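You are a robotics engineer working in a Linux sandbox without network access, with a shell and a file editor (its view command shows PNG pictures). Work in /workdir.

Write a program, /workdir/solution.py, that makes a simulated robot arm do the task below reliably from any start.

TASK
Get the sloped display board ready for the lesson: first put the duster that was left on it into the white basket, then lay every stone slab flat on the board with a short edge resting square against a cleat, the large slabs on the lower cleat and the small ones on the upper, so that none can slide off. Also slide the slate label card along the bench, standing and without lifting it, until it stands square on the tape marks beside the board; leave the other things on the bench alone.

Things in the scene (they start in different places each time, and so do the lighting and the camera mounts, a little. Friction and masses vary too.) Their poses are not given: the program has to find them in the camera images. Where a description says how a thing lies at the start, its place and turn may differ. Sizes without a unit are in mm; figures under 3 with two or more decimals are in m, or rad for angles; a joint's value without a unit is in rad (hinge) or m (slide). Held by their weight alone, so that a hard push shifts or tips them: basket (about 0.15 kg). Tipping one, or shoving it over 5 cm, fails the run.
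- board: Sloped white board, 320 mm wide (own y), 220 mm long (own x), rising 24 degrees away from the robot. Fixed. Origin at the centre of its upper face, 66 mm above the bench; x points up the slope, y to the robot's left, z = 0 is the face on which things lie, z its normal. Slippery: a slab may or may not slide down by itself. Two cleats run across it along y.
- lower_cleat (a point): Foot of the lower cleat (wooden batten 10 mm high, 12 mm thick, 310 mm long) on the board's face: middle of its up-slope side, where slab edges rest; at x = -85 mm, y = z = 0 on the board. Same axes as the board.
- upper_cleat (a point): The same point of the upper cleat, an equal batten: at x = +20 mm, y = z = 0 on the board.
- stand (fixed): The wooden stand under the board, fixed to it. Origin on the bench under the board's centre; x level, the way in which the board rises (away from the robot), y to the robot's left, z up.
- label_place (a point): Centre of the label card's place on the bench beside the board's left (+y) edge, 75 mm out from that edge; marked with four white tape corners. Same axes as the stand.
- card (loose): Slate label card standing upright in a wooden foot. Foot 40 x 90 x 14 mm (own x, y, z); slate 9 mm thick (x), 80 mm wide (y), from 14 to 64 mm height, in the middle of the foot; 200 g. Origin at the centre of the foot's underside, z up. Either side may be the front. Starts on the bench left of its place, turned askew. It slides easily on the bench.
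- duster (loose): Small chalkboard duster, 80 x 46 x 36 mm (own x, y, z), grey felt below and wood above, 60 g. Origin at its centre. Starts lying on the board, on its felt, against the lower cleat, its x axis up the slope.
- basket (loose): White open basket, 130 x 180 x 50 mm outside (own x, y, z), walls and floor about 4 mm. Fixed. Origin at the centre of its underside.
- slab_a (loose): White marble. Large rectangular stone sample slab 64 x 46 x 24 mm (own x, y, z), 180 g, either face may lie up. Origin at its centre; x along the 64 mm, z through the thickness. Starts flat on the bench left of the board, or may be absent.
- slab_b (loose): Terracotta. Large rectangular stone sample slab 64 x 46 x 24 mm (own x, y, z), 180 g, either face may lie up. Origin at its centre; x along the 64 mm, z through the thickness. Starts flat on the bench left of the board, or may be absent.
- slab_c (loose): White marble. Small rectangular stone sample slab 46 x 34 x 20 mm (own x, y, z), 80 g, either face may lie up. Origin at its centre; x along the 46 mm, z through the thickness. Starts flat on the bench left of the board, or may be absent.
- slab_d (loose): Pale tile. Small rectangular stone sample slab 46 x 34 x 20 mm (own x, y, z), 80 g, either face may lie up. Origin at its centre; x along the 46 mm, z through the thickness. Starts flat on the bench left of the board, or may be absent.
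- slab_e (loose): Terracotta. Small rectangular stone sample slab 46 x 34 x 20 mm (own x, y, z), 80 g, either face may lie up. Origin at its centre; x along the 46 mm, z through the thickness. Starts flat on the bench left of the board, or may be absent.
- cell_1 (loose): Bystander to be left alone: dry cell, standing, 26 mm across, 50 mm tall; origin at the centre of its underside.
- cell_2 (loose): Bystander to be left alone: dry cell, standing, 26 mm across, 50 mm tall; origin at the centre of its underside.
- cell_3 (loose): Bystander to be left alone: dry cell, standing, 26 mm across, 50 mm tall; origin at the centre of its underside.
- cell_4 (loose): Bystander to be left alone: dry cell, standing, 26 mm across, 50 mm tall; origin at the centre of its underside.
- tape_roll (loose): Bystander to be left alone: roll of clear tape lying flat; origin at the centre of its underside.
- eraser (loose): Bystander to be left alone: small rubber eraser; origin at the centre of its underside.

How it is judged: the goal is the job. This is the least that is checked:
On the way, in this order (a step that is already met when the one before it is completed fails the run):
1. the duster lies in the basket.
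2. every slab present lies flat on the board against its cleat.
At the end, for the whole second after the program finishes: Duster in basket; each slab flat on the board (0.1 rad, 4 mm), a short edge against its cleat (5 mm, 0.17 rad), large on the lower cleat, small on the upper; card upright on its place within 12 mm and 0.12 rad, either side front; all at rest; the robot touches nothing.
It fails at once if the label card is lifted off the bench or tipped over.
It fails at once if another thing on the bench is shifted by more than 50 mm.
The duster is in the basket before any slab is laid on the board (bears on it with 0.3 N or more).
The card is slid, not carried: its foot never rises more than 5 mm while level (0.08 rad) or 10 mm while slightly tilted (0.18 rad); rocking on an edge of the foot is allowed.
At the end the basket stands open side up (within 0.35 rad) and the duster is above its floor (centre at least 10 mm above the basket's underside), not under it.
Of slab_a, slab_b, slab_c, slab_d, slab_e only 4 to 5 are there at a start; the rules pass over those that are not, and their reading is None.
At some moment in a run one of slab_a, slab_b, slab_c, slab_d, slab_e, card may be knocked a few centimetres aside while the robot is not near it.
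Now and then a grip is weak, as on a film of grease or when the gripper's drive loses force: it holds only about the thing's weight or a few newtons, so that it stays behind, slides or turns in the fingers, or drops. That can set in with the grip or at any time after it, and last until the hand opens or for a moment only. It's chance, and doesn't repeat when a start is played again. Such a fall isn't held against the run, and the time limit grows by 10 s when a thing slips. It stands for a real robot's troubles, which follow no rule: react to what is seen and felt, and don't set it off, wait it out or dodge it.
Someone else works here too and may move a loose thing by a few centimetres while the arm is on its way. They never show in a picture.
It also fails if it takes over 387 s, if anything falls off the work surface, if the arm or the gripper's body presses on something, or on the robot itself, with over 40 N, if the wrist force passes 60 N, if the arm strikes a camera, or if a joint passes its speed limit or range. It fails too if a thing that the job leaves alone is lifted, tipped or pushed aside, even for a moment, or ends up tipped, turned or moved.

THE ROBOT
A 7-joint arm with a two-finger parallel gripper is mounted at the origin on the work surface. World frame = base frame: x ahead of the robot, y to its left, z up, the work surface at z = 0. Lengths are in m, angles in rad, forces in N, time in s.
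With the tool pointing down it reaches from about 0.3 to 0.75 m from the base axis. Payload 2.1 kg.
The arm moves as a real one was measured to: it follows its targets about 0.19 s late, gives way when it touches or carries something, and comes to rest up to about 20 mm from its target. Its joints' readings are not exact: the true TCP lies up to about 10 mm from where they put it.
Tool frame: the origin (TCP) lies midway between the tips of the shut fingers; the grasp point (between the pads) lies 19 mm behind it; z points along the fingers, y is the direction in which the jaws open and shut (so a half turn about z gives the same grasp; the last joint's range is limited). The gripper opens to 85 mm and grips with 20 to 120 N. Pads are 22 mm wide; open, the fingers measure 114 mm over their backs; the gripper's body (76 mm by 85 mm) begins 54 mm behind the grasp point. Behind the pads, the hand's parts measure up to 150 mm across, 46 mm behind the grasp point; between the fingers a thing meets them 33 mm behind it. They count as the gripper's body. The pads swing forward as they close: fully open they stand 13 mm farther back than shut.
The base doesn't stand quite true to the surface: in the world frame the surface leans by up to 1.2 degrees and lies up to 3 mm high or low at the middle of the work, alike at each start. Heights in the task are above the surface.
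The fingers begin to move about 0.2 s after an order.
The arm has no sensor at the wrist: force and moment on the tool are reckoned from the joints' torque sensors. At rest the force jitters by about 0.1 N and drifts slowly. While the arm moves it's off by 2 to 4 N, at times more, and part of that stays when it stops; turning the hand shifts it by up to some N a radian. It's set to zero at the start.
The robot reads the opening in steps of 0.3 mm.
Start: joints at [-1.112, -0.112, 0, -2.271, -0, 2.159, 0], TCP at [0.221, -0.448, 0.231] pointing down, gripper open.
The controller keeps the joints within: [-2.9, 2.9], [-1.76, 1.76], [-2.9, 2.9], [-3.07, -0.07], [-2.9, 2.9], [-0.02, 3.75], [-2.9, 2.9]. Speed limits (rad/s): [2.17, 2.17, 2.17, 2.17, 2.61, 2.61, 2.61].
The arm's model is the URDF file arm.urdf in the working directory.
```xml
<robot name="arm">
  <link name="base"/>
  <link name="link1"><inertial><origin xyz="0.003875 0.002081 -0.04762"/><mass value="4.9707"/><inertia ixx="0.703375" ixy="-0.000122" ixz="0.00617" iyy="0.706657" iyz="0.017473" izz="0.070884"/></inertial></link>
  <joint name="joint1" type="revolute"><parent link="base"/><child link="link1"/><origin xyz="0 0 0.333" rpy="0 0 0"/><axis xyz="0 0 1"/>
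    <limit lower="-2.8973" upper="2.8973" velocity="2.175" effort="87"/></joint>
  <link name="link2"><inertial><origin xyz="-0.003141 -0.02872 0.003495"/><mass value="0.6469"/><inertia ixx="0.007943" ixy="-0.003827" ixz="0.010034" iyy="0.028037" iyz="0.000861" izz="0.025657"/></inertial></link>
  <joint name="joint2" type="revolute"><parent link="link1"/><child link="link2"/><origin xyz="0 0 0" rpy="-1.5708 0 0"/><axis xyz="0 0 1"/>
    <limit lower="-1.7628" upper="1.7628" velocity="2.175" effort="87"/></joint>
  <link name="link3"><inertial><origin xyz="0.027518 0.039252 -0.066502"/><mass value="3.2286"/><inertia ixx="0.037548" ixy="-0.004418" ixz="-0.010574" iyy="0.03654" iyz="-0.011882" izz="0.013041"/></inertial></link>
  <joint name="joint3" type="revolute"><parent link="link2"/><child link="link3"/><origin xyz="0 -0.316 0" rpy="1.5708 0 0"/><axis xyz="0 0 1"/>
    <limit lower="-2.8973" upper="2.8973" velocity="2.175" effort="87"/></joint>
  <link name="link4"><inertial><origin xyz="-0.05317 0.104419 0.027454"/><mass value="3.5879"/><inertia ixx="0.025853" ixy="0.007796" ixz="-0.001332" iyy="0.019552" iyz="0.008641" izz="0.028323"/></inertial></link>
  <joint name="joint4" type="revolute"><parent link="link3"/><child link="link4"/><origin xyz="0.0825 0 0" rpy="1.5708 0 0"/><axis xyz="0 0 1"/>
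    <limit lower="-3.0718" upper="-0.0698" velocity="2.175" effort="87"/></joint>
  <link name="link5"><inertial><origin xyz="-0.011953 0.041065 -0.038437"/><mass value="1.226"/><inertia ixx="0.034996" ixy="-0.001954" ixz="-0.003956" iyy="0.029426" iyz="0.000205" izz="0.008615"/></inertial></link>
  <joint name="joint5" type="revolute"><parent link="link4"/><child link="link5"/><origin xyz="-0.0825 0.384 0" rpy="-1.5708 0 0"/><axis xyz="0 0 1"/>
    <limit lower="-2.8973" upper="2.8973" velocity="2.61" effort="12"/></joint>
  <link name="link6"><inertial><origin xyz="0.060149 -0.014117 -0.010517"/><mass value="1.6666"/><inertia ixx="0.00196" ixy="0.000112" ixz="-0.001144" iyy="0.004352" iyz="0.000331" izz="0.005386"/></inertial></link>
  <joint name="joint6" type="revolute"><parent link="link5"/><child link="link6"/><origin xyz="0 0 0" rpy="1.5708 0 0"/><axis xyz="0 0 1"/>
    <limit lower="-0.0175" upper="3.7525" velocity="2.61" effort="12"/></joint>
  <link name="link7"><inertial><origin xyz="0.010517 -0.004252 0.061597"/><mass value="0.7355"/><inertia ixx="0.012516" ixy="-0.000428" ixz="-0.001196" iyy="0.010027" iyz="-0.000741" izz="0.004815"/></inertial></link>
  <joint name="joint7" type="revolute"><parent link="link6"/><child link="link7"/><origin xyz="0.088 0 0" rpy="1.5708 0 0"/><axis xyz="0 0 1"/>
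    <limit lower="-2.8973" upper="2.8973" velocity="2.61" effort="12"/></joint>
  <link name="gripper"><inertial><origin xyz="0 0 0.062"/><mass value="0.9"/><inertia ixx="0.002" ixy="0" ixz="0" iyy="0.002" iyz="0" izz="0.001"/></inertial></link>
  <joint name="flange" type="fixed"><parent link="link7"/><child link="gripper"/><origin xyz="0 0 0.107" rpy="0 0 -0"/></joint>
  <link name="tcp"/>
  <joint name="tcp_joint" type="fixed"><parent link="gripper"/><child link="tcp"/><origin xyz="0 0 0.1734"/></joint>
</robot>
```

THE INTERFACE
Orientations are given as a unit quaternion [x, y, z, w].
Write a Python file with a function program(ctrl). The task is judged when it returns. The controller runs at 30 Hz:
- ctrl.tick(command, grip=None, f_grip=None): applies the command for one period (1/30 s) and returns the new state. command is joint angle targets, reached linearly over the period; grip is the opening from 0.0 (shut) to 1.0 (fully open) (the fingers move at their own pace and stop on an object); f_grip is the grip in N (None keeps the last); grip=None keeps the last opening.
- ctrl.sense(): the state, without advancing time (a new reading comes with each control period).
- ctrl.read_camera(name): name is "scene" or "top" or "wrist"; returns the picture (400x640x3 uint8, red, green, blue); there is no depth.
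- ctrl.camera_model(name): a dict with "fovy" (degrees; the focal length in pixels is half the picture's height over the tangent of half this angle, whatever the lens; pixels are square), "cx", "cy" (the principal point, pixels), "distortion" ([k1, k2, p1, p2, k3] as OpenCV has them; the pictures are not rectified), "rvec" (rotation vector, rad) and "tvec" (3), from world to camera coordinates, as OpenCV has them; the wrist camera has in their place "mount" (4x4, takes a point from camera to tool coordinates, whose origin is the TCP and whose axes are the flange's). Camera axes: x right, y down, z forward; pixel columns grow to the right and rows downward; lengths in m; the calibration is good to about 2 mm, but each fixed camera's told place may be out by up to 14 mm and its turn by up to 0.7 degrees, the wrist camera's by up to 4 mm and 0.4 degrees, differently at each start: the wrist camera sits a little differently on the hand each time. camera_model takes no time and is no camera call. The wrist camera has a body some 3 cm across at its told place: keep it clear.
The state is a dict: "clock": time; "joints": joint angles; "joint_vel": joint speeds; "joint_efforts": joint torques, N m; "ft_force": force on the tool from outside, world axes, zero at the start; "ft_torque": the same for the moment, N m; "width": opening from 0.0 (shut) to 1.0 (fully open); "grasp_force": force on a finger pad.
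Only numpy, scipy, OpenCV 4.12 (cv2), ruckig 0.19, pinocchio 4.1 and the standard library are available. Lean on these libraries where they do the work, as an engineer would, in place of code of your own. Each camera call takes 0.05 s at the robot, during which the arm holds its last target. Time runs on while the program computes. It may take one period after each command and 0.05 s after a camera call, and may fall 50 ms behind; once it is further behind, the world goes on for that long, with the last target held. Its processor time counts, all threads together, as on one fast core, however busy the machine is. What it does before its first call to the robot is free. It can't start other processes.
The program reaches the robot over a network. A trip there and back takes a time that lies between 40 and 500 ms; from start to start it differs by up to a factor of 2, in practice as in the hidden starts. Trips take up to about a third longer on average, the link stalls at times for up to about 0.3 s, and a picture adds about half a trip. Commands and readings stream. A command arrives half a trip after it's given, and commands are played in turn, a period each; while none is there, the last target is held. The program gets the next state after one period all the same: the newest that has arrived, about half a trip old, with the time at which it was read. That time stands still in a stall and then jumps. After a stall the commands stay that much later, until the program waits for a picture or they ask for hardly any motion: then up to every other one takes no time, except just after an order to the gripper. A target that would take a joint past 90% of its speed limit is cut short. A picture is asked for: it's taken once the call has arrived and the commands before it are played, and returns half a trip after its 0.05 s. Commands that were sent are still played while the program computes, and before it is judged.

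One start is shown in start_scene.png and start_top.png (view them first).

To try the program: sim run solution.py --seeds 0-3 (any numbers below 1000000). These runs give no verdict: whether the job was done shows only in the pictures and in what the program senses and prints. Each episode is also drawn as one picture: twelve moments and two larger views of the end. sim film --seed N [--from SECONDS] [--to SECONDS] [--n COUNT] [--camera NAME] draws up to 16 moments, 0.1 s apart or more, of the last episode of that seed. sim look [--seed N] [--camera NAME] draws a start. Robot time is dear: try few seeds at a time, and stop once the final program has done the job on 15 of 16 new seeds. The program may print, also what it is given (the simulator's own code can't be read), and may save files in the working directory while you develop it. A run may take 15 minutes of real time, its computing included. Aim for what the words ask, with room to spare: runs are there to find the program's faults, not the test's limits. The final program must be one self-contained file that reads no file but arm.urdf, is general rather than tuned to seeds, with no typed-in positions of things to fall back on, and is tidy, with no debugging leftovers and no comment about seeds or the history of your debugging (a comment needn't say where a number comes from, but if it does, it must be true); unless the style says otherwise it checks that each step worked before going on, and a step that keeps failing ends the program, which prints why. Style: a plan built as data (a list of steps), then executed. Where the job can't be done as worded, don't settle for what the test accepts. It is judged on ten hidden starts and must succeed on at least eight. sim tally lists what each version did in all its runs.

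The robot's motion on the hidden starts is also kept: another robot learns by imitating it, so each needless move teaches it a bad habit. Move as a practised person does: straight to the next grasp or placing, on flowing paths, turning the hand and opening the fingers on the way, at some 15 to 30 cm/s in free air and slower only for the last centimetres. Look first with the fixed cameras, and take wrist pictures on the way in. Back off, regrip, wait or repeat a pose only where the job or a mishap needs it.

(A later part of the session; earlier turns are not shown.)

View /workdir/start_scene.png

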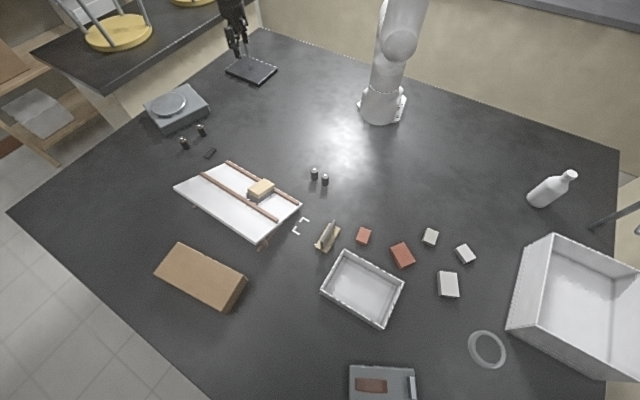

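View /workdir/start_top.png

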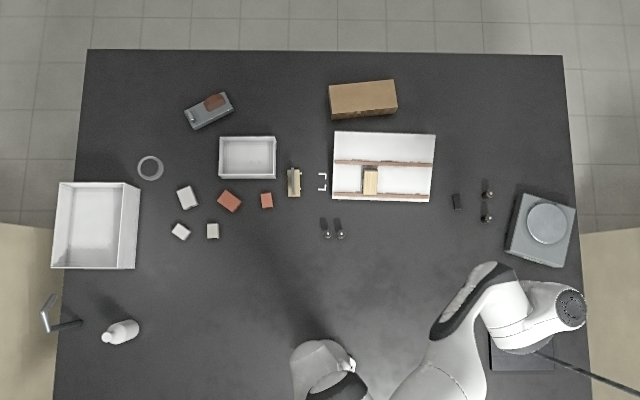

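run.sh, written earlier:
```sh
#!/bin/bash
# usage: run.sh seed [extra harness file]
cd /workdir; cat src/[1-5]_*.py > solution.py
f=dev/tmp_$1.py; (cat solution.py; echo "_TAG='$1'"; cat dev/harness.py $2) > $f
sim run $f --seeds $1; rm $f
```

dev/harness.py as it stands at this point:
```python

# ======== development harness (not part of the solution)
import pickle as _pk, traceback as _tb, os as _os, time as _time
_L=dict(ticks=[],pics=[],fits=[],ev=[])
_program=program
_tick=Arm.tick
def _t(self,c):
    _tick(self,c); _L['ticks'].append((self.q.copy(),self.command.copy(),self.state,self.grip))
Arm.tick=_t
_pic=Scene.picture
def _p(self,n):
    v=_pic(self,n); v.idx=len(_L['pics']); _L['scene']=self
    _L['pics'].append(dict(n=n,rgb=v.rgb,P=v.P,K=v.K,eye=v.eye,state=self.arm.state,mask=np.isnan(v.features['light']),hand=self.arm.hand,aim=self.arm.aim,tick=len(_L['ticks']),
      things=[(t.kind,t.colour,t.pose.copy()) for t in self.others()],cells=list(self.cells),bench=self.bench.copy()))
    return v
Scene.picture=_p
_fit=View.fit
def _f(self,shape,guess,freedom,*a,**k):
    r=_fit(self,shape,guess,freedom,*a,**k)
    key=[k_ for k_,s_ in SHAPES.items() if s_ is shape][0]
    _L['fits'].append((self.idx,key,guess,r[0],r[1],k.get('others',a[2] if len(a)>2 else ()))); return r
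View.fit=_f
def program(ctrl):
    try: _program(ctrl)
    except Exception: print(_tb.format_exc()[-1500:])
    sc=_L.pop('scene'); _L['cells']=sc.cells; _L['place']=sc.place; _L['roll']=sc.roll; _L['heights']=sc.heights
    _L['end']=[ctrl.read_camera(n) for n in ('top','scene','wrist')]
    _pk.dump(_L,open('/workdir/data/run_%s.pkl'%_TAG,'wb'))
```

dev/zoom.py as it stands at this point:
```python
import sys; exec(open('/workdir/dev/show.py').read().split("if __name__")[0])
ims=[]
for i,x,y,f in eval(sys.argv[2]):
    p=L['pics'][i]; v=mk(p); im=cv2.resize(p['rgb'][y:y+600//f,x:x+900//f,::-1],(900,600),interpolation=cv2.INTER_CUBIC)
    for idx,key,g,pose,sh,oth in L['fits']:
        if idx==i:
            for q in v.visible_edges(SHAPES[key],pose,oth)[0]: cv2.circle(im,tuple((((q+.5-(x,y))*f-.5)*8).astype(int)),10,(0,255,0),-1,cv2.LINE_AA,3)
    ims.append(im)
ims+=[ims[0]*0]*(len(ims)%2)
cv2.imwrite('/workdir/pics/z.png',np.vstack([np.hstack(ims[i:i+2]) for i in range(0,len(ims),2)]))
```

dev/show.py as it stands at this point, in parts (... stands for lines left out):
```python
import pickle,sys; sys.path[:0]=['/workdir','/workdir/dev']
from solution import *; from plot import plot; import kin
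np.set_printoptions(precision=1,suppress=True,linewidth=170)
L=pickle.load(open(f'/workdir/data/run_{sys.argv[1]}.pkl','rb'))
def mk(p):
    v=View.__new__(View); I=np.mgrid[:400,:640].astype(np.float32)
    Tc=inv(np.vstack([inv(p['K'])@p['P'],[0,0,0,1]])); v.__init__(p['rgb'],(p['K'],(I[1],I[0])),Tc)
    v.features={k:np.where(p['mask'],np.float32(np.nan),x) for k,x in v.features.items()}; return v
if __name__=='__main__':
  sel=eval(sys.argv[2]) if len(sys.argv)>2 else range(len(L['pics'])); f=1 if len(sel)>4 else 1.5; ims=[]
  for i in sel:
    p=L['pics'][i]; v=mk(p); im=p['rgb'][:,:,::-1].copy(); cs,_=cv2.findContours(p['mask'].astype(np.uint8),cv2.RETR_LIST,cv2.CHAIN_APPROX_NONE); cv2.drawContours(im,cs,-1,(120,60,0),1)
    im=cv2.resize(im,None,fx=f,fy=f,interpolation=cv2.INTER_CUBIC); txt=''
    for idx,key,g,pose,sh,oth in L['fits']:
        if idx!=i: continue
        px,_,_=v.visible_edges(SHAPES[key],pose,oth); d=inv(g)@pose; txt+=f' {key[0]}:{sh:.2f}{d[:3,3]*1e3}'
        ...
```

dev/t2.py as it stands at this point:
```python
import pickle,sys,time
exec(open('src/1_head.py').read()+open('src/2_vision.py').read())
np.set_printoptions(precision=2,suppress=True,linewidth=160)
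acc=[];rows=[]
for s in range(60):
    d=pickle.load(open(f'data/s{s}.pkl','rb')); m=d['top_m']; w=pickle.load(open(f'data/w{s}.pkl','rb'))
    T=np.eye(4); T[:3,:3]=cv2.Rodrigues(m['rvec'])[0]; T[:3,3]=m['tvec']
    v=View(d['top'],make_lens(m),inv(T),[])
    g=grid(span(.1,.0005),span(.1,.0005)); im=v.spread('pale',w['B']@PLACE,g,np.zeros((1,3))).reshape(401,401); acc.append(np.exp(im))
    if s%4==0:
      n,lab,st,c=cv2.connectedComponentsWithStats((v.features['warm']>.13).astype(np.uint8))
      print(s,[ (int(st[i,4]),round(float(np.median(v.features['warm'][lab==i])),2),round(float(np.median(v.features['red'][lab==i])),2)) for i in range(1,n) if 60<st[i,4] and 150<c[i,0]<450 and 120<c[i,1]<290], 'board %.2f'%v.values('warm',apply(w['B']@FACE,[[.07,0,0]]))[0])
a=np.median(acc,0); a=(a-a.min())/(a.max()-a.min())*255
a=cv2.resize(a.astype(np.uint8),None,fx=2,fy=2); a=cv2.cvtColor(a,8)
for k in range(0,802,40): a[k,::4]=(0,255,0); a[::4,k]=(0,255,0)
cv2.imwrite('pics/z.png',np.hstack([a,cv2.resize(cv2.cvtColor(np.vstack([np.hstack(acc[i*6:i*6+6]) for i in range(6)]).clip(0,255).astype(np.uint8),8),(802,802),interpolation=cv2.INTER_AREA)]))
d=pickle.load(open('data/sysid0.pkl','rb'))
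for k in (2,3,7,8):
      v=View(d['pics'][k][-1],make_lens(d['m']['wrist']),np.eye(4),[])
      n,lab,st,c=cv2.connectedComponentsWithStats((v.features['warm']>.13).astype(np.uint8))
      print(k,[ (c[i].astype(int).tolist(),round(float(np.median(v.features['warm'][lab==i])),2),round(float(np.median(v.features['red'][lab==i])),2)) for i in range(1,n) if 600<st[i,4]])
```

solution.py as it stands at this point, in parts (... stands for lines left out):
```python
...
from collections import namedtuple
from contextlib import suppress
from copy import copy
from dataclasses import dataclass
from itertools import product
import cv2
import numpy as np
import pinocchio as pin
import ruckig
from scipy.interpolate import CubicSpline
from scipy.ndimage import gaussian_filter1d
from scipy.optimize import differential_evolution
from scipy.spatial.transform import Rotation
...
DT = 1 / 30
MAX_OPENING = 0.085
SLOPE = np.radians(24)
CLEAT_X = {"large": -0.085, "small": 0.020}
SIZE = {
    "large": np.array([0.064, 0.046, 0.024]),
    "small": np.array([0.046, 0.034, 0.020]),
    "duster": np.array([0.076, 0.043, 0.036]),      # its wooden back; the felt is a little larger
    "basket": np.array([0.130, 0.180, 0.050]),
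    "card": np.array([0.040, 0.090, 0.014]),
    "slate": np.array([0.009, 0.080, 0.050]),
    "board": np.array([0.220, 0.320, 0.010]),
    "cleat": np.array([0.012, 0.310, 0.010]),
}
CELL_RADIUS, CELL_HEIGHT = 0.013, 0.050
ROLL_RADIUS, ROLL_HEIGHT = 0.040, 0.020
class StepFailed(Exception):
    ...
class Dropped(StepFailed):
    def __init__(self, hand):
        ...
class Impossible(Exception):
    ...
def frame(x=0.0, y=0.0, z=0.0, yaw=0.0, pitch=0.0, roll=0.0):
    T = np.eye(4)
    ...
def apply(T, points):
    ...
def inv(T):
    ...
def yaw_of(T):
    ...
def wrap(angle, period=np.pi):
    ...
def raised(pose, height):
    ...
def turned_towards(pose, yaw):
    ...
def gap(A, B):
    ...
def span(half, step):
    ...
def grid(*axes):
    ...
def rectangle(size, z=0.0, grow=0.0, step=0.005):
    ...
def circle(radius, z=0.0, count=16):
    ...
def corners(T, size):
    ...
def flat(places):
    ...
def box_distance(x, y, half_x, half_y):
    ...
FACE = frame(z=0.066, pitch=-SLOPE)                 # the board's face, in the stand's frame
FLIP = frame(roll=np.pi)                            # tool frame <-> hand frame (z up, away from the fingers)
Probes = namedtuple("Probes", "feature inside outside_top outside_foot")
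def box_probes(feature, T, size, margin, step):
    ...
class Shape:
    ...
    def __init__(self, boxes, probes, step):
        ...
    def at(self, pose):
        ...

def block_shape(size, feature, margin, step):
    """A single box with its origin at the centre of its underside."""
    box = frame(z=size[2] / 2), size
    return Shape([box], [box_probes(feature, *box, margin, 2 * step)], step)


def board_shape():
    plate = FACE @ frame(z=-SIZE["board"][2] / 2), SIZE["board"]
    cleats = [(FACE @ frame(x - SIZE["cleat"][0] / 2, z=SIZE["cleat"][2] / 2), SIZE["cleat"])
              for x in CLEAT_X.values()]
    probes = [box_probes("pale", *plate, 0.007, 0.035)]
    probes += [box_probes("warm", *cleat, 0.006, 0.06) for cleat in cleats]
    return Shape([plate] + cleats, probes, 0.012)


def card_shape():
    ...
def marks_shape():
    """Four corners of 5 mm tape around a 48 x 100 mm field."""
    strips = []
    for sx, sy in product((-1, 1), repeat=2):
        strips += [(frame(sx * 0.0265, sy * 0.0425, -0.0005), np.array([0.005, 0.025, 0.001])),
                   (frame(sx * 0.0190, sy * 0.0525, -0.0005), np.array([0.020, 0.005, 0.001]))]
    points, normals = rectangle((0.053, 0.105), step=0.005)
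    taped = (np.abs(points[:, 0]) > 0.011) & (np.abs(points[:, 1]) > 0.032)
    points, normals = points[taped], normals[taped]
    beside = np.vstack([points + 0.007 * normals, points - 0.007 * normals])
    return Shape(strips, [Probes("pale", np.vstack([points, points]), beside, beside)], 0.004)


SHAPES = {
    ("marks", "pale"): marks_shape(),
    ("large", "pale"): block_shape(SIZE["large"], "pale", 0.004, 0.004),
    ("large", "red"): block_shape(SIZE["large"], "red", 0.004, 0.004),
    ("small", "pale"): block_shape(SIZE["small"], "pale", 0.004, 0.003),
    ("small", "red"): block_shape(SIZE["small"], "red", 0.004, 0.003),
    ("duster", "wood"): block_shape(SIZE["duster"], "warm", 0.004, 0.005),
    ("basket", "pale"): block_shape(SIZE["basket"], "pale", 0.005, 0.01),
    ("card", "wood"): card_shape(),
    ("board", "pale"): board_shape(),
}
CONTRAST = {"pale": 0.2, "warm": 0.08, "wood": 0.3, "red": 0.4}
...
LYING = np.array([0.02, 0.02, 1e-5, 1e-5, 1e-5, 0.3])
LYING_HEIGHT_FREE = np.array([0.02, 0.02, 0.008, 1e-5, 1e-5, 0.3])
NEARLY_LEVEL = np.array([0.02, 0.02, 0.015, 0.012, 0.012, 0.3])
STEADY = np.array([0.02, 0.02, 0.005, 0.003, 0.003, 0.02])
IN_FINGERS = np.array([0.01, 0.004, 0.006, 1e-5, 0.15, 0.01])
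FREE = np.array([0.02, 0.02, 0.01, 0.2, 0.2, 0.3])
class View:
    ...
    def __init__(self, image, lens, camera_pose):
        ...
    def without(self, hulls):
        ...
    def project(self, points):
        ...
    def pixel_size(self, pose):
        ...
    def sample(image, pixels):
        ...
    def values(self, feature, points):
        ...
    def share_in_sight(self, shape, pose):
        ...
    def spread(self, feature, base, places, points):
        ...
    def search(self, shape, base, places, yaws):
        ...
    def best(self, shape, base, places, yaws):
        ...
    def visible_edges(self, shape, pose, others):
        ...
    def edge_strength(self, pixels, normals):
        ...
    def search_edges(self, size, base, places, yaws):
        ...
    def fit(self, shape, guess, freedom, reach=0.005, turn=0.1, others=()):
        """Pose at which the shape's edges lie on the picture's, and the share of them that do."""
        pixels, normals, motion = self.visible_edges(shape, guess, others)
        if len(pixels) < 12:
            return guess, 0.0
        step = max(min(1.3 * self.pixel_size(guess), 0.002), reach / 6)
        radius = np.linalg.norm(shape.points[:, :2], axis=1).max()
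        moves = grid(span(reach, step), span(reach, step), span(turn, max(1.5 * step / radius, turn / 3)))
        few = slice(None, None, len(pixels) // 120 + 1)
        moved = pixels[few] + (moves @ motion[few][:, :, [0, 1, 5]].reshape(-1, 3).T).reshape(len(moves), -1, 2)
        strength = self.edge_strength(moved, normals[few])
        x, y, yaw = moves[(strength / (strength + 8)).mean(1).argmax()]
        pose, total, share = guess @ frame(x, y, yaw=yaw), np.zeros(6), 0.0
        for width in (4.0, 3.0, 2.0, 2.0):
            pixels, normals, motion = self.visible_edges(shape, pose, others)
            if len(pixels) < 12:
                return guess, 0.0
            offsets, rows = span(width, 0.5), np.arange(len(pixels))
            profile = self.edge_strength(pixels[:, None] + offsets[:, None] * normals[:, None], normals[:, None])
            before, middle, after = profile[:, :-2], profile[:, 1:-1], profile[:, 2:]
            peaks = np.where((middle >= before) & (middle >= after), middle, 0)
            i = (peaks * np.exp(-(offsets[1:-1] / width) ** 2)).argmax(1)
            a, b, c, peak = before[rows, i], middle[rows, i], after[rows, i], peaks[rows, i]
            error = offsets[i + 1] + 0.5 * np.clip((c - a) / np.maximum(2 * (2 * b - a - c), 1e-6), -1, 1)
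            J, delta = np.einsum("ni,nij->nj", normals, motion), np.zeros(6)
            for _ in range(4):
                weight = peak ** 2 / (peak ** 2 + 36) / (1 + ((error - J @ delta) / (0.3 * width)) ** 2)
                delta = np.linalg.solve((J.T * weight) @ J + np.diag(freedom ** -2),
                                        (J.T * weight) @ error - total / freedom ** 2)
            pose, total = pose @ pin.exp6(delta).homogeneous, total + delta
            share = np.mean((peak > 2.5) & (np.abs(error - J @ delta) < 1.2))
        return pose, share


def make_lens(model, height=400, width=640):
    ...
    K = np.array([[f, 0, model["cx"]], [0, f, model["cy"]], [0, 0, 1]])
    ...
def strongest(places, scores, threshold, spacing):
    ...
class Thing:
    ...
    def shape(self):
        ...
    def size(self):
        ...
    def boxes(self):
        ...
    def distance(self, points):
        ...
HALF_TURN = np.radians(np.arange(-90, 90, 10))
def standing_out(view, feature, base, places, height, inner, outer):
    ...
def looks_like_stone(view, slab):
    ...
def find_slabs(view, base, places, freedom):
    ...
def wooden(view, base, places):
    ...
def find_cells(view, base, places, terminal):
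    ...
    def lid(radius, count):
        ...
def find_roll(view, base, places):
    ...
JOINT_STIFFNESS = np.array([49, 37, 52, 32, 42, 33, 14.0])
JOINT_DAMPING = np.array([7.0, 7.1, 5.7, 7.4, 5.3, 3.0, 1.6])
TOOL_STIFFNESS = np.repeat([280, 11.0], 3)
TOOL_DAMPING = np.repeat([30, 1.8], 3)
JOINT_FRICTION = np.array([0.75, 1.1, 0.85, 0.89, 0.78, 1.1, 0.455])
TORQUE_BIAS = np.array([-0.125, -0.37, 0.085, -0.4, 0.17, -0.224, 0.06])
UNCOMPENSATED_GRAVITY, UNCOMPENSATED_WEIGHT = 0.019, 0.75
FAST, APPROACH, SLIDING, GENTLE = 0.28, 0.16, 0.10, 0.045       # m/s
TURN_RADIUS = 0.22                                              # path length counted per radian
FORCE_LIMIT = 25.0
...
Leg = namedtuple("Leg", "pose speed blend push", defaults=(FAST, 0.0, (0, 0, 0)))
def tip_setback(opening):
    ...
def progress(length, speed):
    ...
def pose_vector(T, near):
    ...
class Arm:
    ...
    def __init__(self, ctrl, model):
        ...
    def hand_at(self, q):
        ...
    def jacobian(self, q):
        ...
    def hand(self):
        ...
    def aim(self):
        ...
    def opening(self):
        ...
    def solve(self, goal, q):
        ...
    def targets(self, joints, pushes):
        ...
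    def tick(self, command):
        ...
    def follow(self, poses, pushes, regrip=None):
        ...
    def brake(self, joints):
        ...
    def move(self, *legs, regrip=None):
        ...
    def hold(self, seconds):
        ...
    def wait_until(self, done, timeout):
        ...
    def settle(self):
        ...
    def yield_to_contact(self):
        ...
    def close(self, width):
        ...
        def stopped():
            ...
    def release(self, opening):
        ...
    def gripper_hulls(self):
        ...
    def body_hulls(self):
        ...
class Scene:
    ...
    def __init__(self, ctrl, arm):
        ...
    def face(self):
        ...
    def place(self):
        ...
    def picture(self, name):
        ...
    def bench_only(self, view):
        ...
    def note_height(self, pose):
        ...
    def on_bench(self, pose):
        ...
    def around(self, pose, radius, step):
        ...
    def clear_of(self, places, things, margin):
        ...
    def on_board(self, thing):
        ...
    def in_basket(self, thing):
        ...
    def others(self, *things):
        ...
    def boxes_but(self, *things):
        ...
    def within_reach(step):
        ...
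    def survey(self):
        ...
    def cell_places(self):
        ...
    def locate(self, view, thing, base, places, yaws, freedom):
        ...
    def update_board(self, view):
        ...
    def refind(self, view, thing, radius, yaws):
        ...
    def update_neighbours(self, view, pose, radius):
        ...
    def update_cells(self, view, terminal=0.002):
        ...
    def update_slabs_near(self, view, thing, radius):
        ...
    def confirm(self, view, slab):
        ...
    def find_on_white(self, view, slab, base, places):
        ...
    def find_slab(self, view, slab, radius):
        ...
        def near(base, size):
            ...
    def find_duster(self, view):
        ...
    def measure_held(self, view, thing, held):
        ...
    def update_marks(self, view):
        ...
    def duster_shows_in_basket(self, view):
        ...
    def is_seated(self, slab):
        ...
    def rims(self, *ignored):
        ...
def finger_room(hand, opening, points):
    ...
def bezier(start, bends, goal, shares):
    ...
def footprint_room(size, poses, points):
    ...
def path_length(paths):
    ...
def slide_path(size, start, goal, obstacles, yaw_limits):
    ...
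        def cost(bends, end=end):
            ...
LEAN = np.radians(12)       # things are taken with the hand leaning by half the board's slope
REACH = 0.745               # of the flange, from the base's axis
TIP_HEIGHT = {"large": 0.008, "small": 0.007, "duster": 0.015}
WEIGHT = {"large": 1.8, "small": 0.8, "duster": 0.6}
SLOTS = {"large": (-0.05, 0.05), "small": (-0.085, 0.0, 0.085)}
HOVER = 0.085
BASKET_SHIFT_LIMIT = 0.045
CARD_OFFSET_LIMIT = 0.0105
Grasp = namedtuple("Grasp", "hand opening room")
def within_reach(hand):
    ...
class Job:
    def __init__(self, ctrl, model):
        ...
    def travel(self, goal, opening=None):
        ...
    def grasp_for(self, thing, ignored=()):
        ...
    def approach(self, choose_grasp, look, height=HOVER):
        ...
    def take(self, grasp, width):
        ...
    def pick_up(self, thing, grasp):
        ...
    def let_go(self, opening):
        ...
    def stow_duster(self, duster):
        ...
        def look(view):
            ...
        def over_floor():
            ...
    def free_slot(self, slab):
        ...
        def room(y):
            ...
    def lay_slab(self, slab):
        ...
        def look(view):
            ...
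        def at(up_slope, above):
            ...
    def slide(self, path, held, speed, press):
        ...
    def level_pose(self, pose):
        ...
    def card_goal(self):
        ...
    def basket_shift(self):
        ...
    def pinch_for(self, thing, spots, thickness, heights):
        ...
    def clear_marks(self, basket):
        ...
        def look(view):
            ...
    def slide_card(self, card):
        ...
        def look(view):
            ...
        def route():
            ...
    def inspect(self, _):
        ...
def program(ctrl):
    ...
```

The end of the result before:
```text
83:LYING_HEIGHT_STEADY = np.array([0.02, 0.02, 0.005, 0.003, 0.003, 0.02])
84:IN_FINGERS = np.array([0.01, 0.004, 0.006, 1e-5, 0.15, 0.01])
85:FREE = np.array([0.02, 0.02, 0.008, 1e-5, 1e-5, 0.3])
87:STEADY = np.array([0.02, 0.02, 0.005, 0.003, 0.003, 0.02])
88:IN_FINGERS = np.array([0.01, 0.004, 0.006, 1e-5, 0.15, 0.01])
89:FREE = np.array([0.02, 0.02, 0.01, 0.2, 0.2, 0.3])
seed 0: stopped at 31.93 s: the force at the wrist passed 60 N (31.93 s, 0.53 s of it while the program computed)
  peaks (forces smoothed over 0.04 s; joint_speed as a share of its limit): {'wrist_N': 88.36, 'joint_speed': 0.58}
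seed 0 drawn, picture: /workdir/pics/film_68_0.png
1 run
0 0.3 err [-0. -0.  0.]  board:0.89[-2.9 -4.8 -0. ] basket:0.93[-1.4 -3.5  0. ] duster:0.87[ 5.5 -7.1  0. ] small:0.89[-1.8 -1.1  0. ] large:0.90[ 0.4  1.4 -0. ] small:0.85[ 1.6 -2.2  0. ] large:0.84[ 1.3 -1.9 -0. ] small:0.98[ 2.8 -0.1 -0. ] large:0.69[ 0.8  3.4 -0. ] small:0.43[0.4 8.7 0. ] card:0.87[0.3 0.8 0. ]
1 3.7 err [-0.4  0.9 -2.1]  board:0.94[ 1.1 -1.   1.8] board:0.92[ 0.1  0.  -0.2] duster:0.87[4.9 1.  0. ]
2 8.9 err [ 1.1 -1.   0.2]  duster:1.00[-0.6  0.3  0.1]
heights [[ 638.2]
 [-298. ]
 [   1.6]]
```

```bash
cd /workdir; sim film --seed 0 --from 26 --to 31.9 --n 12 --camera wrist; sim film --seed 0 --from 26 --to 31.9 --n 12; ls -t pics | head -3
```

```text
picture: /workdir/pics/part_0_0.png
picture: /workdir/pics/part_1_0.png
part_1_0.png
part_0_0.png
p.png
```

View /workdir/pics/part_0_0.png

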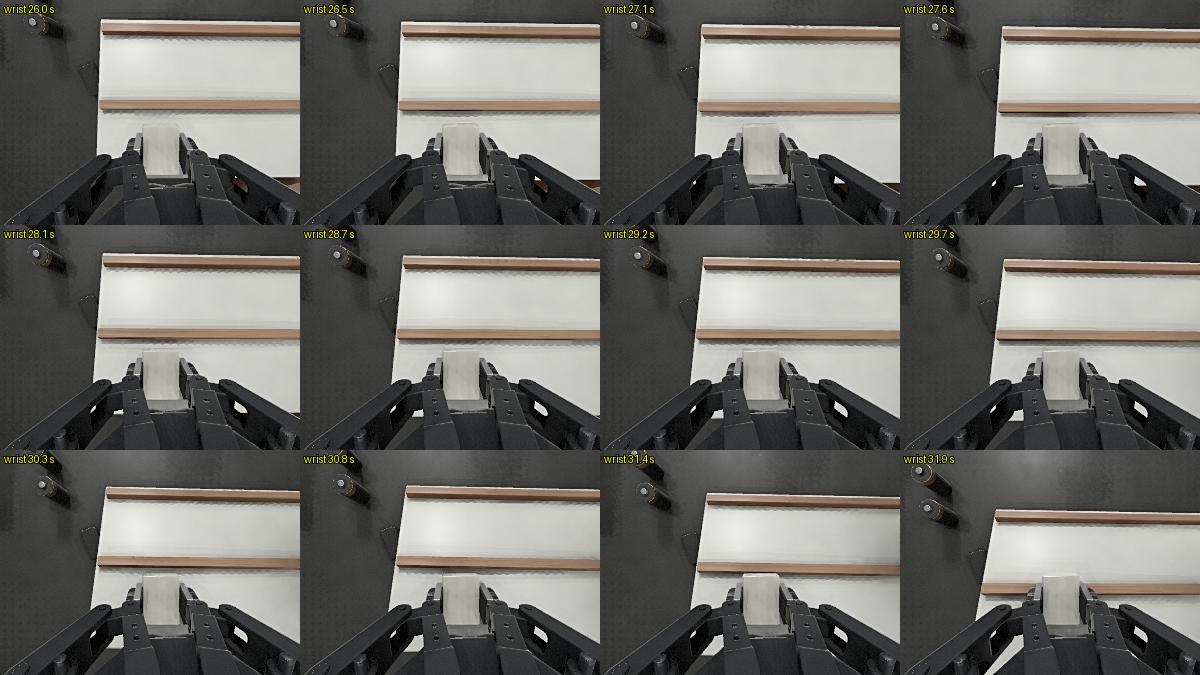

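```bash
cd /workdir; cat > dev/harness.py <<'E'

# ======== development harness (not part of the solution)
import pickle as _pk, traceback as _tb, builtins as _b
_F=open('/workdir/data/run_%s.pkl'%_TAG,'wb',buffering=0); _N=[0,0]
def _w(k,v): _F.write(_pk.dumps((k,v)))
def print(*a): _w('ev','%.1f '%_N[1]+' '.join(map(str,a))); _b.print('%.1f'%_N[1],*a)
_program=program
_tick=Arm.tick
def _t(self,c):
    _tick(self,c); _N[1]=self.state['clock']; _w('ticks',(self.q,self.command,self.state,self.grip))
Arm.tick=_t
_pic=Scene.picture
def _p(self,n):
    v=_pic(self,n); v.idx=_N[0]; _N[0]+=1; _N[2:]=[self]
    _w('pics',dict(n=n,rgb=v.rgb,P=v.P,K=v.K,eye=v.eye,state=self.arm.state,mask=np.isnan(v.features['light']),hand=self.arm.hand,aim=self.arm.aim,
      things=[(t.kind,t.colour,t.pose.copy()) for t in self.others()],cells=list(self.cells),bench=self.bench.copy(),heights=self.heights,marks=self.marks,roll=self.roll,mount=self.mount))
    return v
Scene.picture=_p
_fit=View.fit
def _f(self,shape,guess,freedom,*a,**k):
    r=_fit(self,shape,guess,freedom,*a,**k)
    key=[k_ for k_,s_ in SHAPES.items() if s_ is shape][0]
    _w('fits',(self.idx,key,guess,r[0],r[1],k.get('others',a[2] if len(a)>2 else ()))); return r
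View.fit=_f
def program(ctrl):
    try: _program(ctrl)
    except Exception: print(_tb.format_exc()[-1200:])
    _w('end',[ctrl.read_camera(n) for n in ('top','scene','wrist')])
E
python3 - <<'E'
p='dev/show.py'; s=open(p).read()
s=s.replace('''L=pickle.load(open(f'/workdir/data/run_{sys.argv[1]}.pkl','rb'))''','''def load(tag):
    L=dict(ticks=[],pics=[],fits=[],ev=[],end=[]); f=open(f'/workdir/data/run_{tag}.pkl','rb')
    while True:
        try: k,v=pickle.load(f)
        except Exception: break
        L[k].append(v)
    L['cells']=L['pics'][-1]['cells']; L['heights']=L['pics'][-1]['heights']; return L
L=load(sys.argv[1])''').replace("{d[:3,3]*1e3}'","{d[:3,3]*1e3}p{pin.rpy.matrixToRpy(d[:3,:3])[1]:.2f}'")
open(p,'w').write(s)
E
sed -i 's/^def program(ctrl):/def program(ctrl):/' src/5_steps.py
cat > dev/stop.py <<'E'
_mh=Scene.measure_held
def _m(self,view,thing,held):
    r=_mh(self,view,thing,held); print('held',thing.kind,np.round(held[:3,3]*1e3,1),np.round(r[:3,3]*1e3,1),np.round([pin.rpy.matrixToRpy(x[:3,:3])[1] for x in (held,r)],2))
    if abs(r[0,2]-held[0,2])>.2: raise RuntimeError
    return r
Scene.measure_held=_m
E
dev/run.sh 0 dev/stop.py; python3 dev/show.py 0
```

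View /workdir/pics/v0.png

```text
seed 0: ran (67.32 s, 0.76 s of it while the program computed)
  peaks (forces smoothed over 0.04 s; joint_speed as a share of its limit): {'wrist_N': 18.63, 'joint_speed': 0.47}; upsets: ['slab_b knocked at 46.3 s']
  printed:
    8.4 held duster [  3.8   0.  -11.7] [  3.3   0.  -11.6] [-0.21 -0.22]
    19.6 held small [10.   0.  -4.6] [13.  0. -7.] [-0.21 -0.26]
    22.1   seated [ 2.7 -2.8 -5.1] [-0.011 -0.024 -0.003]
    22.6   seen   [ 1.9 -4.5 -0. ] [-0.     0.     0.015]
    34.3 held large [ 0.8  0.  -6. ] [ 0.8  0.  -7.2] [-0.07 -0.12]
    37.0   seated [ 0.9 -1.  -1.1] [-0.005 -0.015 -0.002]
    37.4   seen   [ 0.9 -1.2 -0. ] [-0.    -0.    -0.017]
    48.0 held small [ 0.1  0.  -5.8] [ 1.8  0.  -5.2] [-0.21 -0.22]
    50.7   seated [ 0.5 -2.2  7.1] [-0.001 -0.015 -0.005]
    51.1   seen   [ 1.9 -4.4  0. ] [-0.    -0.     0.002]
    62.4 held large [ 1.   0.  -5.8] [ 1.1  0.  -6.3] [-0.21 -0.22]
    64.2 Traceback (most recent call last):
      File "/workdir/dev/tmp_0.py", line 1442, in program
        try: _program(ctrl)
             ~~~~~~~~^^^^^^
      File "/workdir/dev/tmp_0.py", line 1412, in program
        job.lay_slab(slab)
        ~~~~~~~~~~~~^^^^^^
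      File "/workdir/dev/tmp_0.py", line 1249, in lay_slab
        arm.move(Leg(at(0.013, 0.011), APPROACH),
        ~~~~~~~~^^^^^^^^^^^^^^^^^^^^^^^^^^^^^^^^^
                 Leg(at(0.011, -0.002), GENTLE, 0.008, 3.5 * inward),
                 ^^^^^^^^^^^^^^^^^^^^^^^^^^^^^^^^^^^^^^^^^^^^^^^^^^^^
                 Leg(at(-0.007, -0.002), GENTLE, 0.003, 3.5 * inward + 4.5 * down_slope))
                 ^^^^^^^^^^^^^^^^^^^^^^^^^^^^^^^^^^^^^^^^^^^^^^^^^^^^^^^^^^^^^^^^^^^^^^^^
      File "/workdir/dev/tmp_0.py", line 658, in move
        self.follow([frame(*row[:6]) for row in path], path[:, 6:], regrip)
        ~~~~~~~~~~~^^^^^^^^^^^^^^^^^^^^^^^^^^^^^^^^^^^^^^^^^^^^^^^^^^^^^^^^
      File "/workdir/dev/tmp_0.py", line 631, in follow
        raise StepFailed("the hand met resistance")
    program.StepFailed: the hand met resistance
seed 0 drawn, picture: /workdir/pics/film_69_0.png
1 run
0 0.3 err [-0. -0.  0.]  board:0.89[ 0.5 -0.3 -0. ]p0.00 basket:0.93[-1.4 -3.5  0. ]p-0.00 duster:0.87[ 5.5 -4.6  0. ]p0.00 small:0.89[-1.8 -1.1  0. ]p-0.00 large:0.90[ 0.4  1.4 -0. ]p-0.00 small:0.85[ 1.6 -2.2  0. ]p-0.00 large:0.84[ 1.3 -1.9 -0. ]p-0.00 small:0.98[ 2.8 -0.1 -0. ]p-0.00 large:0.69[ 0.8  3.4 -0. ]p-0.00 small:0.43[0.4 8.7 0. ]p-0.00 card:0.86[-1.2 -0.2  0. ]p0.00
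1 3.7 err [-0.4  0.8 -2. ]  board:0.94[ 1.  -1.   1.9]p-0.00 board:0.92[ 0.1  0.  -0.3]p-0.00 duster:0.89[ 5.  -1.5  0. ]p0.00
2 8.9 err [ 1.1 -1.   0.2]  duster:1.00[-0.5  0.3  0.2]p-0.01 basket:1.00[ 3.  -0.7 -0.5]p-0.00
3 11.1 err [-1.1 -1.  -0.7] 
4 13.7 err [3.5 0.8 0.5]  small:0.85[-1.7 -1.5  1.4]p-0.00 small:0.81[ 1.8  0.3 -1.4]p0.00
5 20.2 err [-0.6 -2.8  0.1]  small:0.71[ 2.5  1.4 -3. ]p-0.05 board:0.64[-0.1 -2.  -2.6]p0.00 board:0.85[-4.3 -0.2 -2.4]p0.00
6 23.1 err [ 0.2 -0.1  0.2]  board:0.90[-4.2  1.4  1.2]p0.00 board:0.89[-0.  -0.1 -0.2]p0.00 small:0.69[-0.8 -1.6 -0. ]p0.00
7 28.0 err [ 1.   1.3 -0.6]  large:0.87[-0.9 -1.8  1.6]p-0.00 small:1.00[ 0.5  2.9 -2.4]p0.00
8 35.0 err [-2.2 -0.2 -3.8]  large:0.98[-0.1 -0.5 -1.3]p-0.05 board:0.96[ 3.4  4.2 -0.1]p-0.00 board:0.96[ 0.1 -0.1 -0.1]p-0.00
9 37.9 err [ 0.1 -0.1  0.1]  board:0.95[ 1.1  0.3 -1.5]p-0.00 board:0.95[ 0.1 -0.1 -0.1]p-0.00 large:0.85[ 0.  -0.1 -0. ]p-0.00
10 42.4 err [-0.4  2.2 -1.7]  small:0.92[ 2.5 -1.4 -0.3]p-0.00
11 48.7 err [-0.1 -2.4 -0.5]  small:0.98[ 1.8 -0.   0.2]p-0.01 board:0.67[ 3.  -8.7 -5.5]p0.00 board:0.68[-0.  -0.  -0.1]p0.00
12 51.7 err [ 0.2 -0.1  0.3]  board:0.90[-4.3  5.6  1.5]p0.00 board:0.92[-0.1  0.2  0.1]p0.00 small:0.64[ 1.4 -2.1  0. ]p-0.00
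13 55.8 err [ 1.8  0.1 -0.6]  large:0.74[-1.  -0.8 -0.8]p0.00
14 57.2 err [ 1.4  0.2 -0.4]  large:1.00[0.4 1.5 1.6]p-0.00
15 63.0 err [-1.6 -1.  -2.5]  large:1.00[ 0.  -0.3 -0.5]p-0.01 board:0.80[ 1.3 -6.2  1.9]p0.00 board:0.84[-0.6  1.7  1.9]p0.00
heights [[ 638.1  699.2  472.4  516.3  398.8  525.3  525.5]
 [-298.   160.5  400.2  484.   433.5  393.4  395. ]
 [   1.6    1.1    2.4    3.7    2.7    1.8    4. ]]
```

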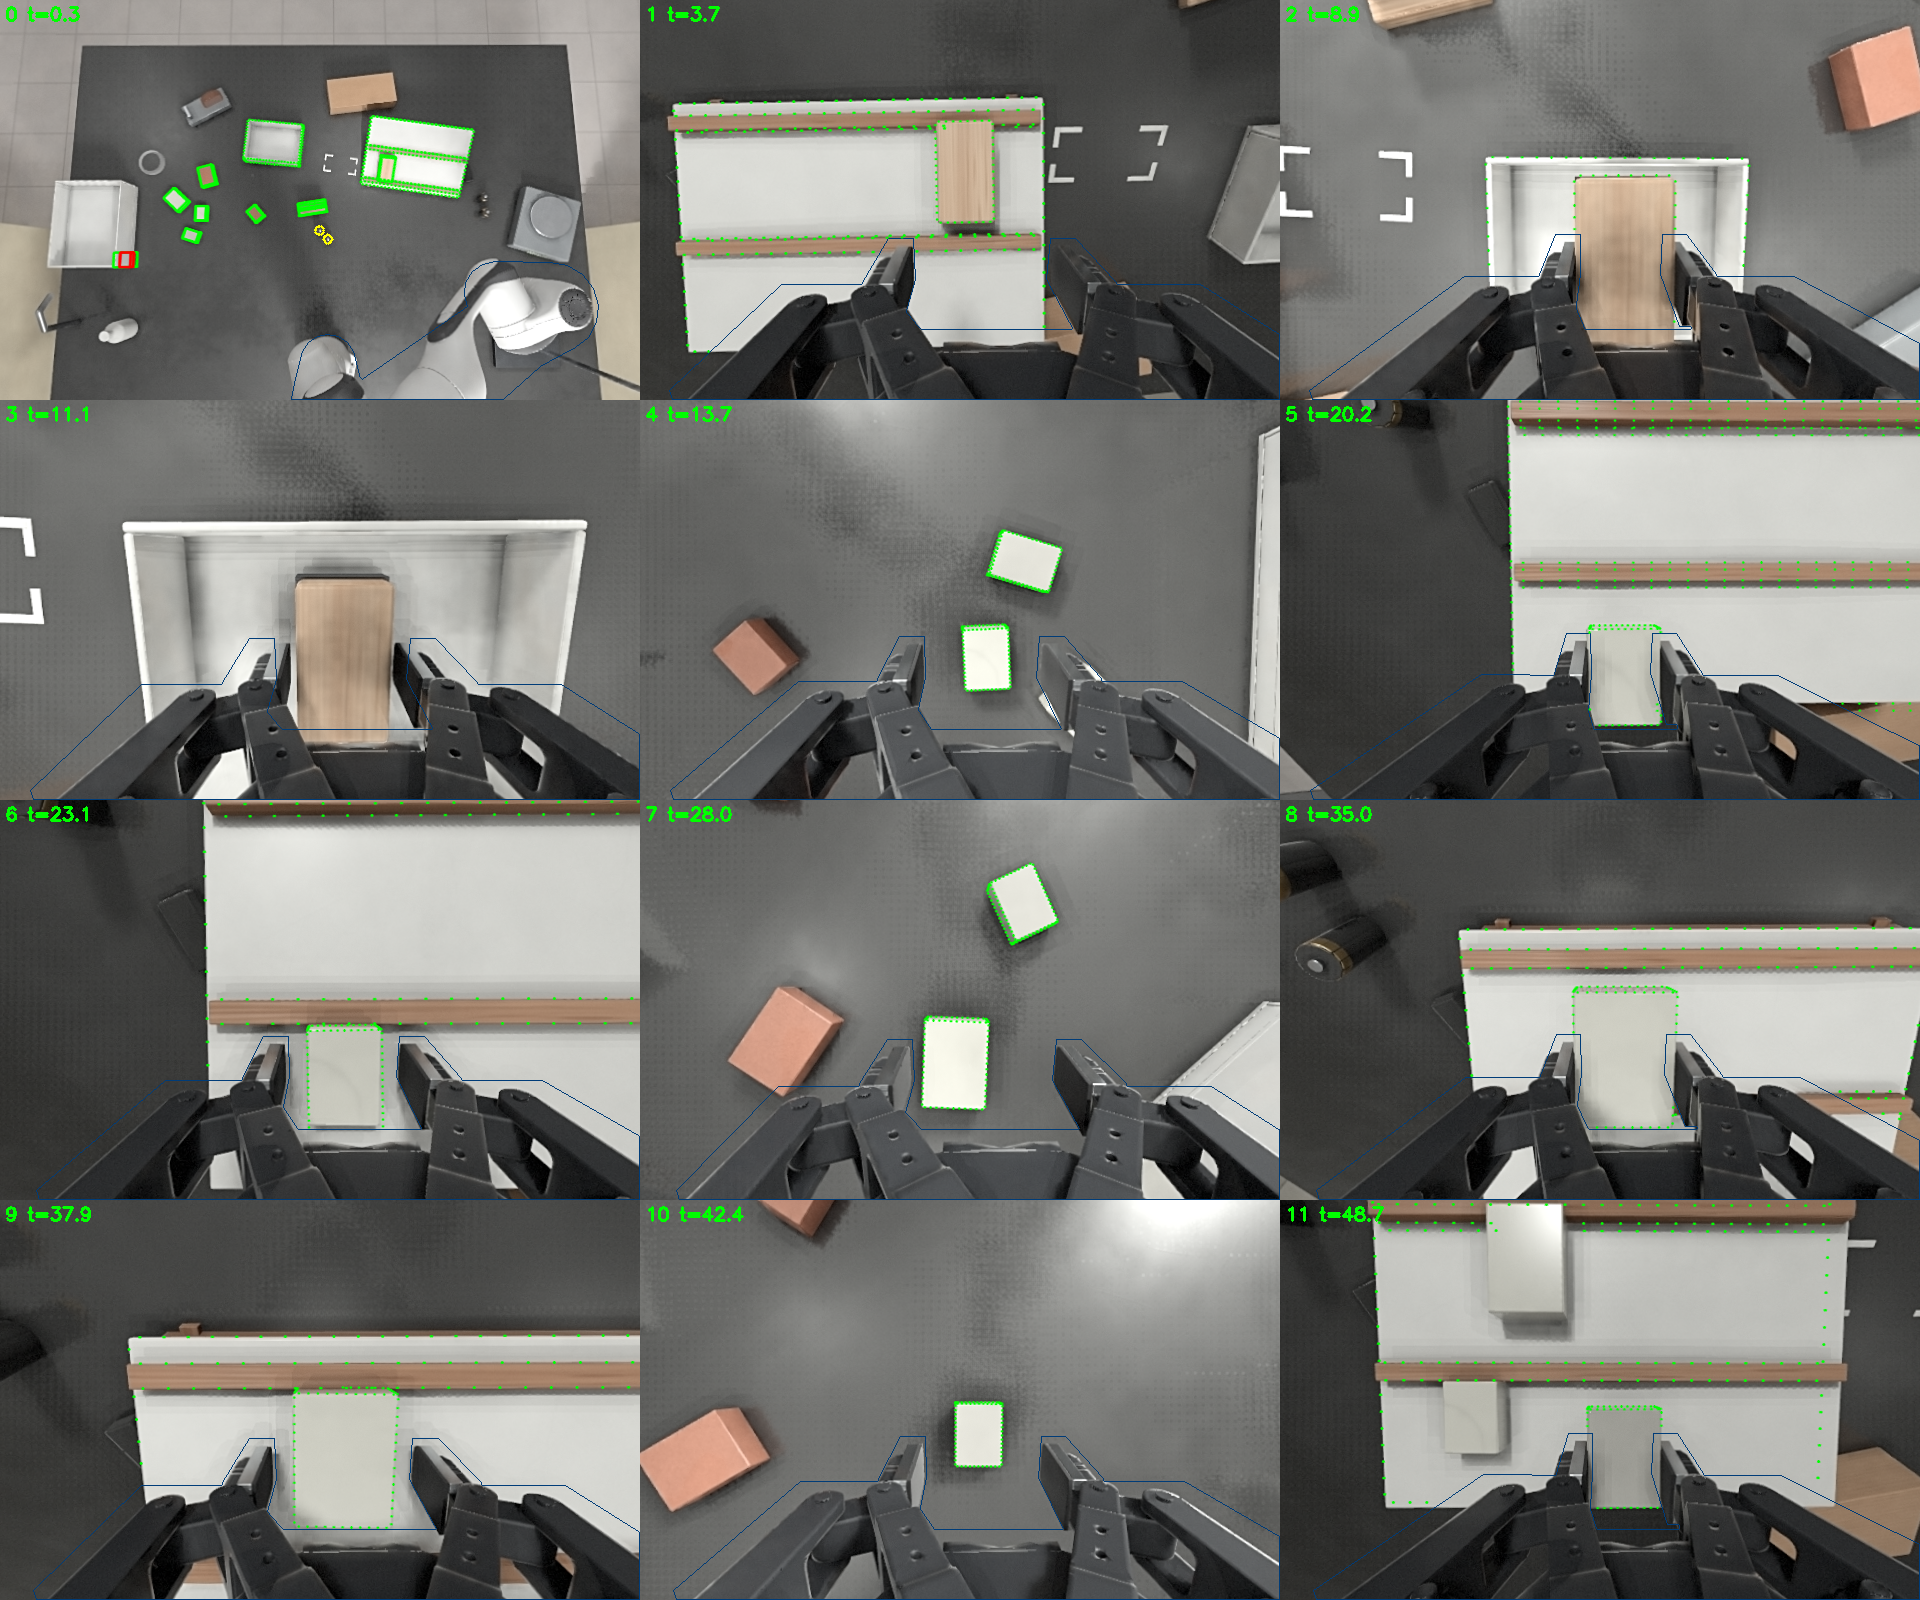

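```bash
cd /workdir; python3 - <<'E'
p='src/2_vision.py'; s=open(p).read()
s=s.replace('''def board_shape():''','''def board_shape(margin, step):''').replace('''box_probes("pale", *plate, 0.007, 0.035)''','''box_probes("pale", *plate, margin, step)''').replace('''box_probes("warm", *cleat, 0.006, 0.06)''','''box_probes("warm", *cleat, margin, 1.6 * step)''')
s=s.replace('''board_shape(),
}''','''board_shape(0.006, 0.035),
}
BOARD_CLOSE_UP = board_shape(0.002, 0.02)''')
open(p,'w').write(s)
E
cat src/[1-5]_*.py > solution.py; cat > dev/b1.py <<'E'
import sys,time; exec(open('/workdir/dev/show.py').read().split("if __name__")[0])
B=[f for f in L['fits'] if f[1][0]=='board']; ref=[f for f in B if f[0]==1][-1][3]; sh=SHAPES['board','pale']
print(np.array(pin.rpy.matrixToRpy(ref[:3,:3]))*1e3)
for i in sorted({f[0] for f in B})[1:]:
    p=L['pics'][i]; v=mk(p); things=[Thing(*t) for t in p['things']]
    oth=[b for t in things[4:] for b in t.boxes]; t0=time.time()
    pl=grid(span(.016,.002),span(.016,.002)); zs=span(.012,.003)
    sc=np.array([v.search(BOARD_CLOSE_UP,raised(ref,z),pl,[0.])[0] for z in zs]); k,j=np.unravel_index(sc.argmax(),sc.shape)
    g=raised(ref,zs[k])@frame(*pl[j]); out=f'{i} {(inv(ref)@p["hand"])[:3,3]*1e3} sc {sc.max():.2f} {np.r_[pl[j],zs[k]]*1e3} {time.time()-t0:.2f}'
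    for fr in (STEADY,np.array([.02,.02,.02,.05,.05,.1])):
        q,s=v.fit(sh,g,fr,.002,.02,oth); d=inv(ref)@q; loc=apply(inv(q),p['hand'][:3,3]); loc[2]=.066+loc[0]*.445
        out+=f' | {s:.2f} local {(apply(d,loc)-loc)*1e3} rpy {pin.rpy.matrixToRpy(d[:3,:3])*1e3}'
    print(out)
E
python3 dev/b1.py 0
```

```text
[ -12.2   -4.2 -114. ]
1 [-46.4  97.7 167.2] sc 0.97 [0. 0. 0.] 0.02 | 0.88 local [0. 0. 0.] rpy [ 0.1  0.  -0. ] | 0.87 local [ 0.   0.1 -0.2] rpy [-1.2 -0.1 -0.2]
5 [ 17.8 -87.9 141.4] sc 0.69 [-6. -4. -9.] 0.02 | 0.83 local [-7.9 -2.  -5.2] rpy [-1.6  2.   2.2] | 0.84 local [-7.6 -2.3 -6.2] rpy [-1.1 14.1  1.3]
6 [ 21.8 -89.7  79.9] sc 0.44 [-4. -2. -9.] 0.02 | 1.00 local [ -4.3  -4.  -11.4] rpy [-3.1 -0.  -0.2] | 1.00 local [ -4.6  -3.4 -10.4] rpy [-11.2  -5.8  -1.6]
8 [-72.  -50.4  98.1] sc 0.66 [-4.  4. -3.] 0.02 | 0.84 local [-4.6  2.8 -4.6] rpy [ 0.5 -0.9  3.5] | 0.85 local [-4.3  2.5 -5.2] rpy [ 2.7 -8.1  4.6]
9 [-55.  -47.5  46.6] sc 0.48 [-4.  2. -6.] 0.02 | 0.94 local [-3.9  3.4 -5.3] rpy [-0.1 -0.2  4.7] | 0.94 local [-4.7  5.1 -3.2] rpy [ -4.4 -22.3   3. ]
11 [ 23.8   1.9 138.4] sc 0.86 [-2. -2. -3.] 0.02 | 0.90 local [-4.2 -2.8 -3.1] rpy [-1.8  3.8  1.6] | 0.98 local [-4.2 -1.6 -3.1] rpy [-11.2   9.4  -2.5]
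12 [ 33.5 -10.8  83.8] sc 0.45 [  2. -12. -12.] 0.02 | 0.87 local [ -0.6  -9.1 -10.8] rpy [-0.4  2.   3.6] | 0.93 local [-1.  -6.3 -9.9] rpy [-12.1   4.6  -2.1]
15 [-63.4  42.7  92.9] sc 0.80 [-2.  4.  0.] 0.02 | 0.87 local [-2.1  4.5 -0.5] rpy [-0.3  0.6  3. ] | 0.86 local [-2.1  4.6 -0.7] rpy [-2.3  3.3  2.2]
```

```bash
cd /workdir; cat > dev/b2.py <<'E'
import sys,time; exec(open('/workdir/dev/show.py').read().split("if __name__")[0])
from scipy.optimize import least_squares
def info(v,sh,pose,oth):
    px,n,m=v.visible_edges(sh,pose,oth); J=np.einsum('ni,nij->nj',n,m); H=J.T@J/len(px)*10/.4**2
    return np.linalg.cholesky(inv(inv(H+np.eye(6))+np.diag([.0007]*3+[.002]*3)**2)).T
B=[f for f in L['fits'] if f[1][0]=='board']; ref=[f for f in B if f[0]==1][-1][3]; sh=SHAPES['board','pale']; obs=[]
m0=L['pics'][1]['mount']
def cam(p): return inv(np.vstack([inv(p['K'])@p['P'],[0,0,0,1]]))
for i in sorted({f[0] for f in B})[1:]:
    p=L['pics'][i]; v=mk(p); things=[Thing(*t) for t in p['things']]
    oth=[b for t in things[4:] for b in t.boxes]
    pl=grid(span(.016,.002),span(.016,.002)); zs=span(.012,.003)
    sc=np.array([v.search(BOARD_CLOSE_UP,raised(ref,z),pl,[0.])[0] for z in zs]); k,j=np.unravel_index(sc.argmax(),sc.shape)
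    q,s=v.fit(sh,raised(ref,zs[k])@frame(*pl[j]),np.array([.02,.02,.02,.05,.05,.1]),.002,.02,oth)
    if sc.max()>.6: obs.append((i,p['state']['joints'],inv(cam(p))@q,info(v,sh,q,oth),'board'))
top=cam(L['pics'][0]); v0=mk(L['pics'][0]); T0=[Thing(*t) for t in L['pics'][1]['things']]
names={'board':T0[0]}
for idx,key,g,pose,s,oth in L['fits']:
    if idx>0 and key[0] in('large','small','basket') and s>.75 and pose[2,3]<.012:
        t=min(T0,key=lambda t:gap(t.pose,pose)+(t.kind!=key[0])); names[id(t)]=t; p=L['pics'][idx]
        obs.append((idx,p['state']['joints'],inv(cam(p))@pose,info(mk(p),t.shape,pose,()),id(t)))
keys=list(names)
for k,t in names.items(): obs.append((0,None,inv(top)@t.pose,info(v0,t.shape,t.pose,()),k))
def res(x,pr=False):
    r=[x[:7]/.015,x[7:10]/.002,x[10:13]/.004,x[13:16]/.007,x[16:19]/.006,x[19:22]/[.002,.01,.01]]
    bench=frame(.5,0,x[19],0,x[20],x[21])@frame(-.5)
    for i,q,T,S,k in obs:
        C=top@pin.exp6(x[13:19]).homogeneous if q is None else kin.fk(q+x[:7])@FLIP@m0@pin.exp6(x[7:13]).homogeneous
        j=22+3*keys.index(k); P=bench@names[k].pose@frame(x[j],x[j+1],yaw=x[j+2]); E=inv(C@T)@P
        if E[0,0]<0: E=E@frame(yaw=np.pi)
        e=pin.log6(E).vector; r.append(S@e)
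        if pr: print(i,names[k].kind,e*1e3,np.linalg.norm(S@e).round(1))
    return np.concatenate(r)
o=least_squares(res,np.zeros(22+3*len(keys)),loss='cauchy',f_scale=2,x_scale=.01); res(o.x,True); x=o.x*1e3
print('dq',x[:7],'mount',x[7:13],'top',x[13:19],'bench',x[19:22])
E
python3 dev/b2.py 0
```

```text
1 board [-0.   0.6 -0.1 -1.2  3.3 -0.2] 1.0
5 board [ 0.1  0.2  0.7 -3.8 -4.2 -3.3] 1.9
8 board [-1.3  0.5  0.7 -4.7 15.3 -2.2] 2.4
11 board [ 0.1 -0.1  0.1  6.3 -1.7  1.9] 1.7
15 board [ 0.1 -1.4 -1.2  1.4  2.4  0.8] 2.4
2 basket [  0.5  -0.3  -0.3 -10.6 -10.9   0.3] 1.3
4 small [ -0.2   0.2   0.   -2.1 -15.3  -3. ] 1.1
4 small [  0.1  -0.1   1.7 -15.1  -3.1  -4.1] 1.8
7 large [  0.2  -0.5  -0.2 -16.6 -12.    0.5] 1.2
7 small [  0.4  -1.    1.7 -20.3  -3.1  -3. ] 2.0
10 small [ -0.3  -0.3   0.3 -17.5  -5.1   4.9] 1.2
14 large [ 65.5 -27.4  -1.3 -10.  -16.3   0.5] 98.3
0 board [ 0.9 -0.5 -3.1  9.5 -2.   4.5] 1.0
0 basket [-0.2  0.5  1.3  9.4 -2.5  0.7] 0.6
0 small [ 0.4 -1.   2.6  9.  -3.5 44.3] 1.6
0 small [-0.9  0.3  2.6 -0.5 -9.7 10.2] 0.6
0 large [ -1.   -0.3   3.5   3.8  -8.9 -32. ] 1.5
0 large [ -0.6  -0.5   2.9   8.   -5.5 -40. ] 1.7
dq [-5.2 -5.5  1.2 -9.1 23.   1.7 16.8] mount [-0.7 -2.7 -0.2  1.4  2.4  1.7] top [ 4.4  3.3 -1.3 -2.2  0.8 -1.9] bench [-0.5 -1.3  8. ]
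```

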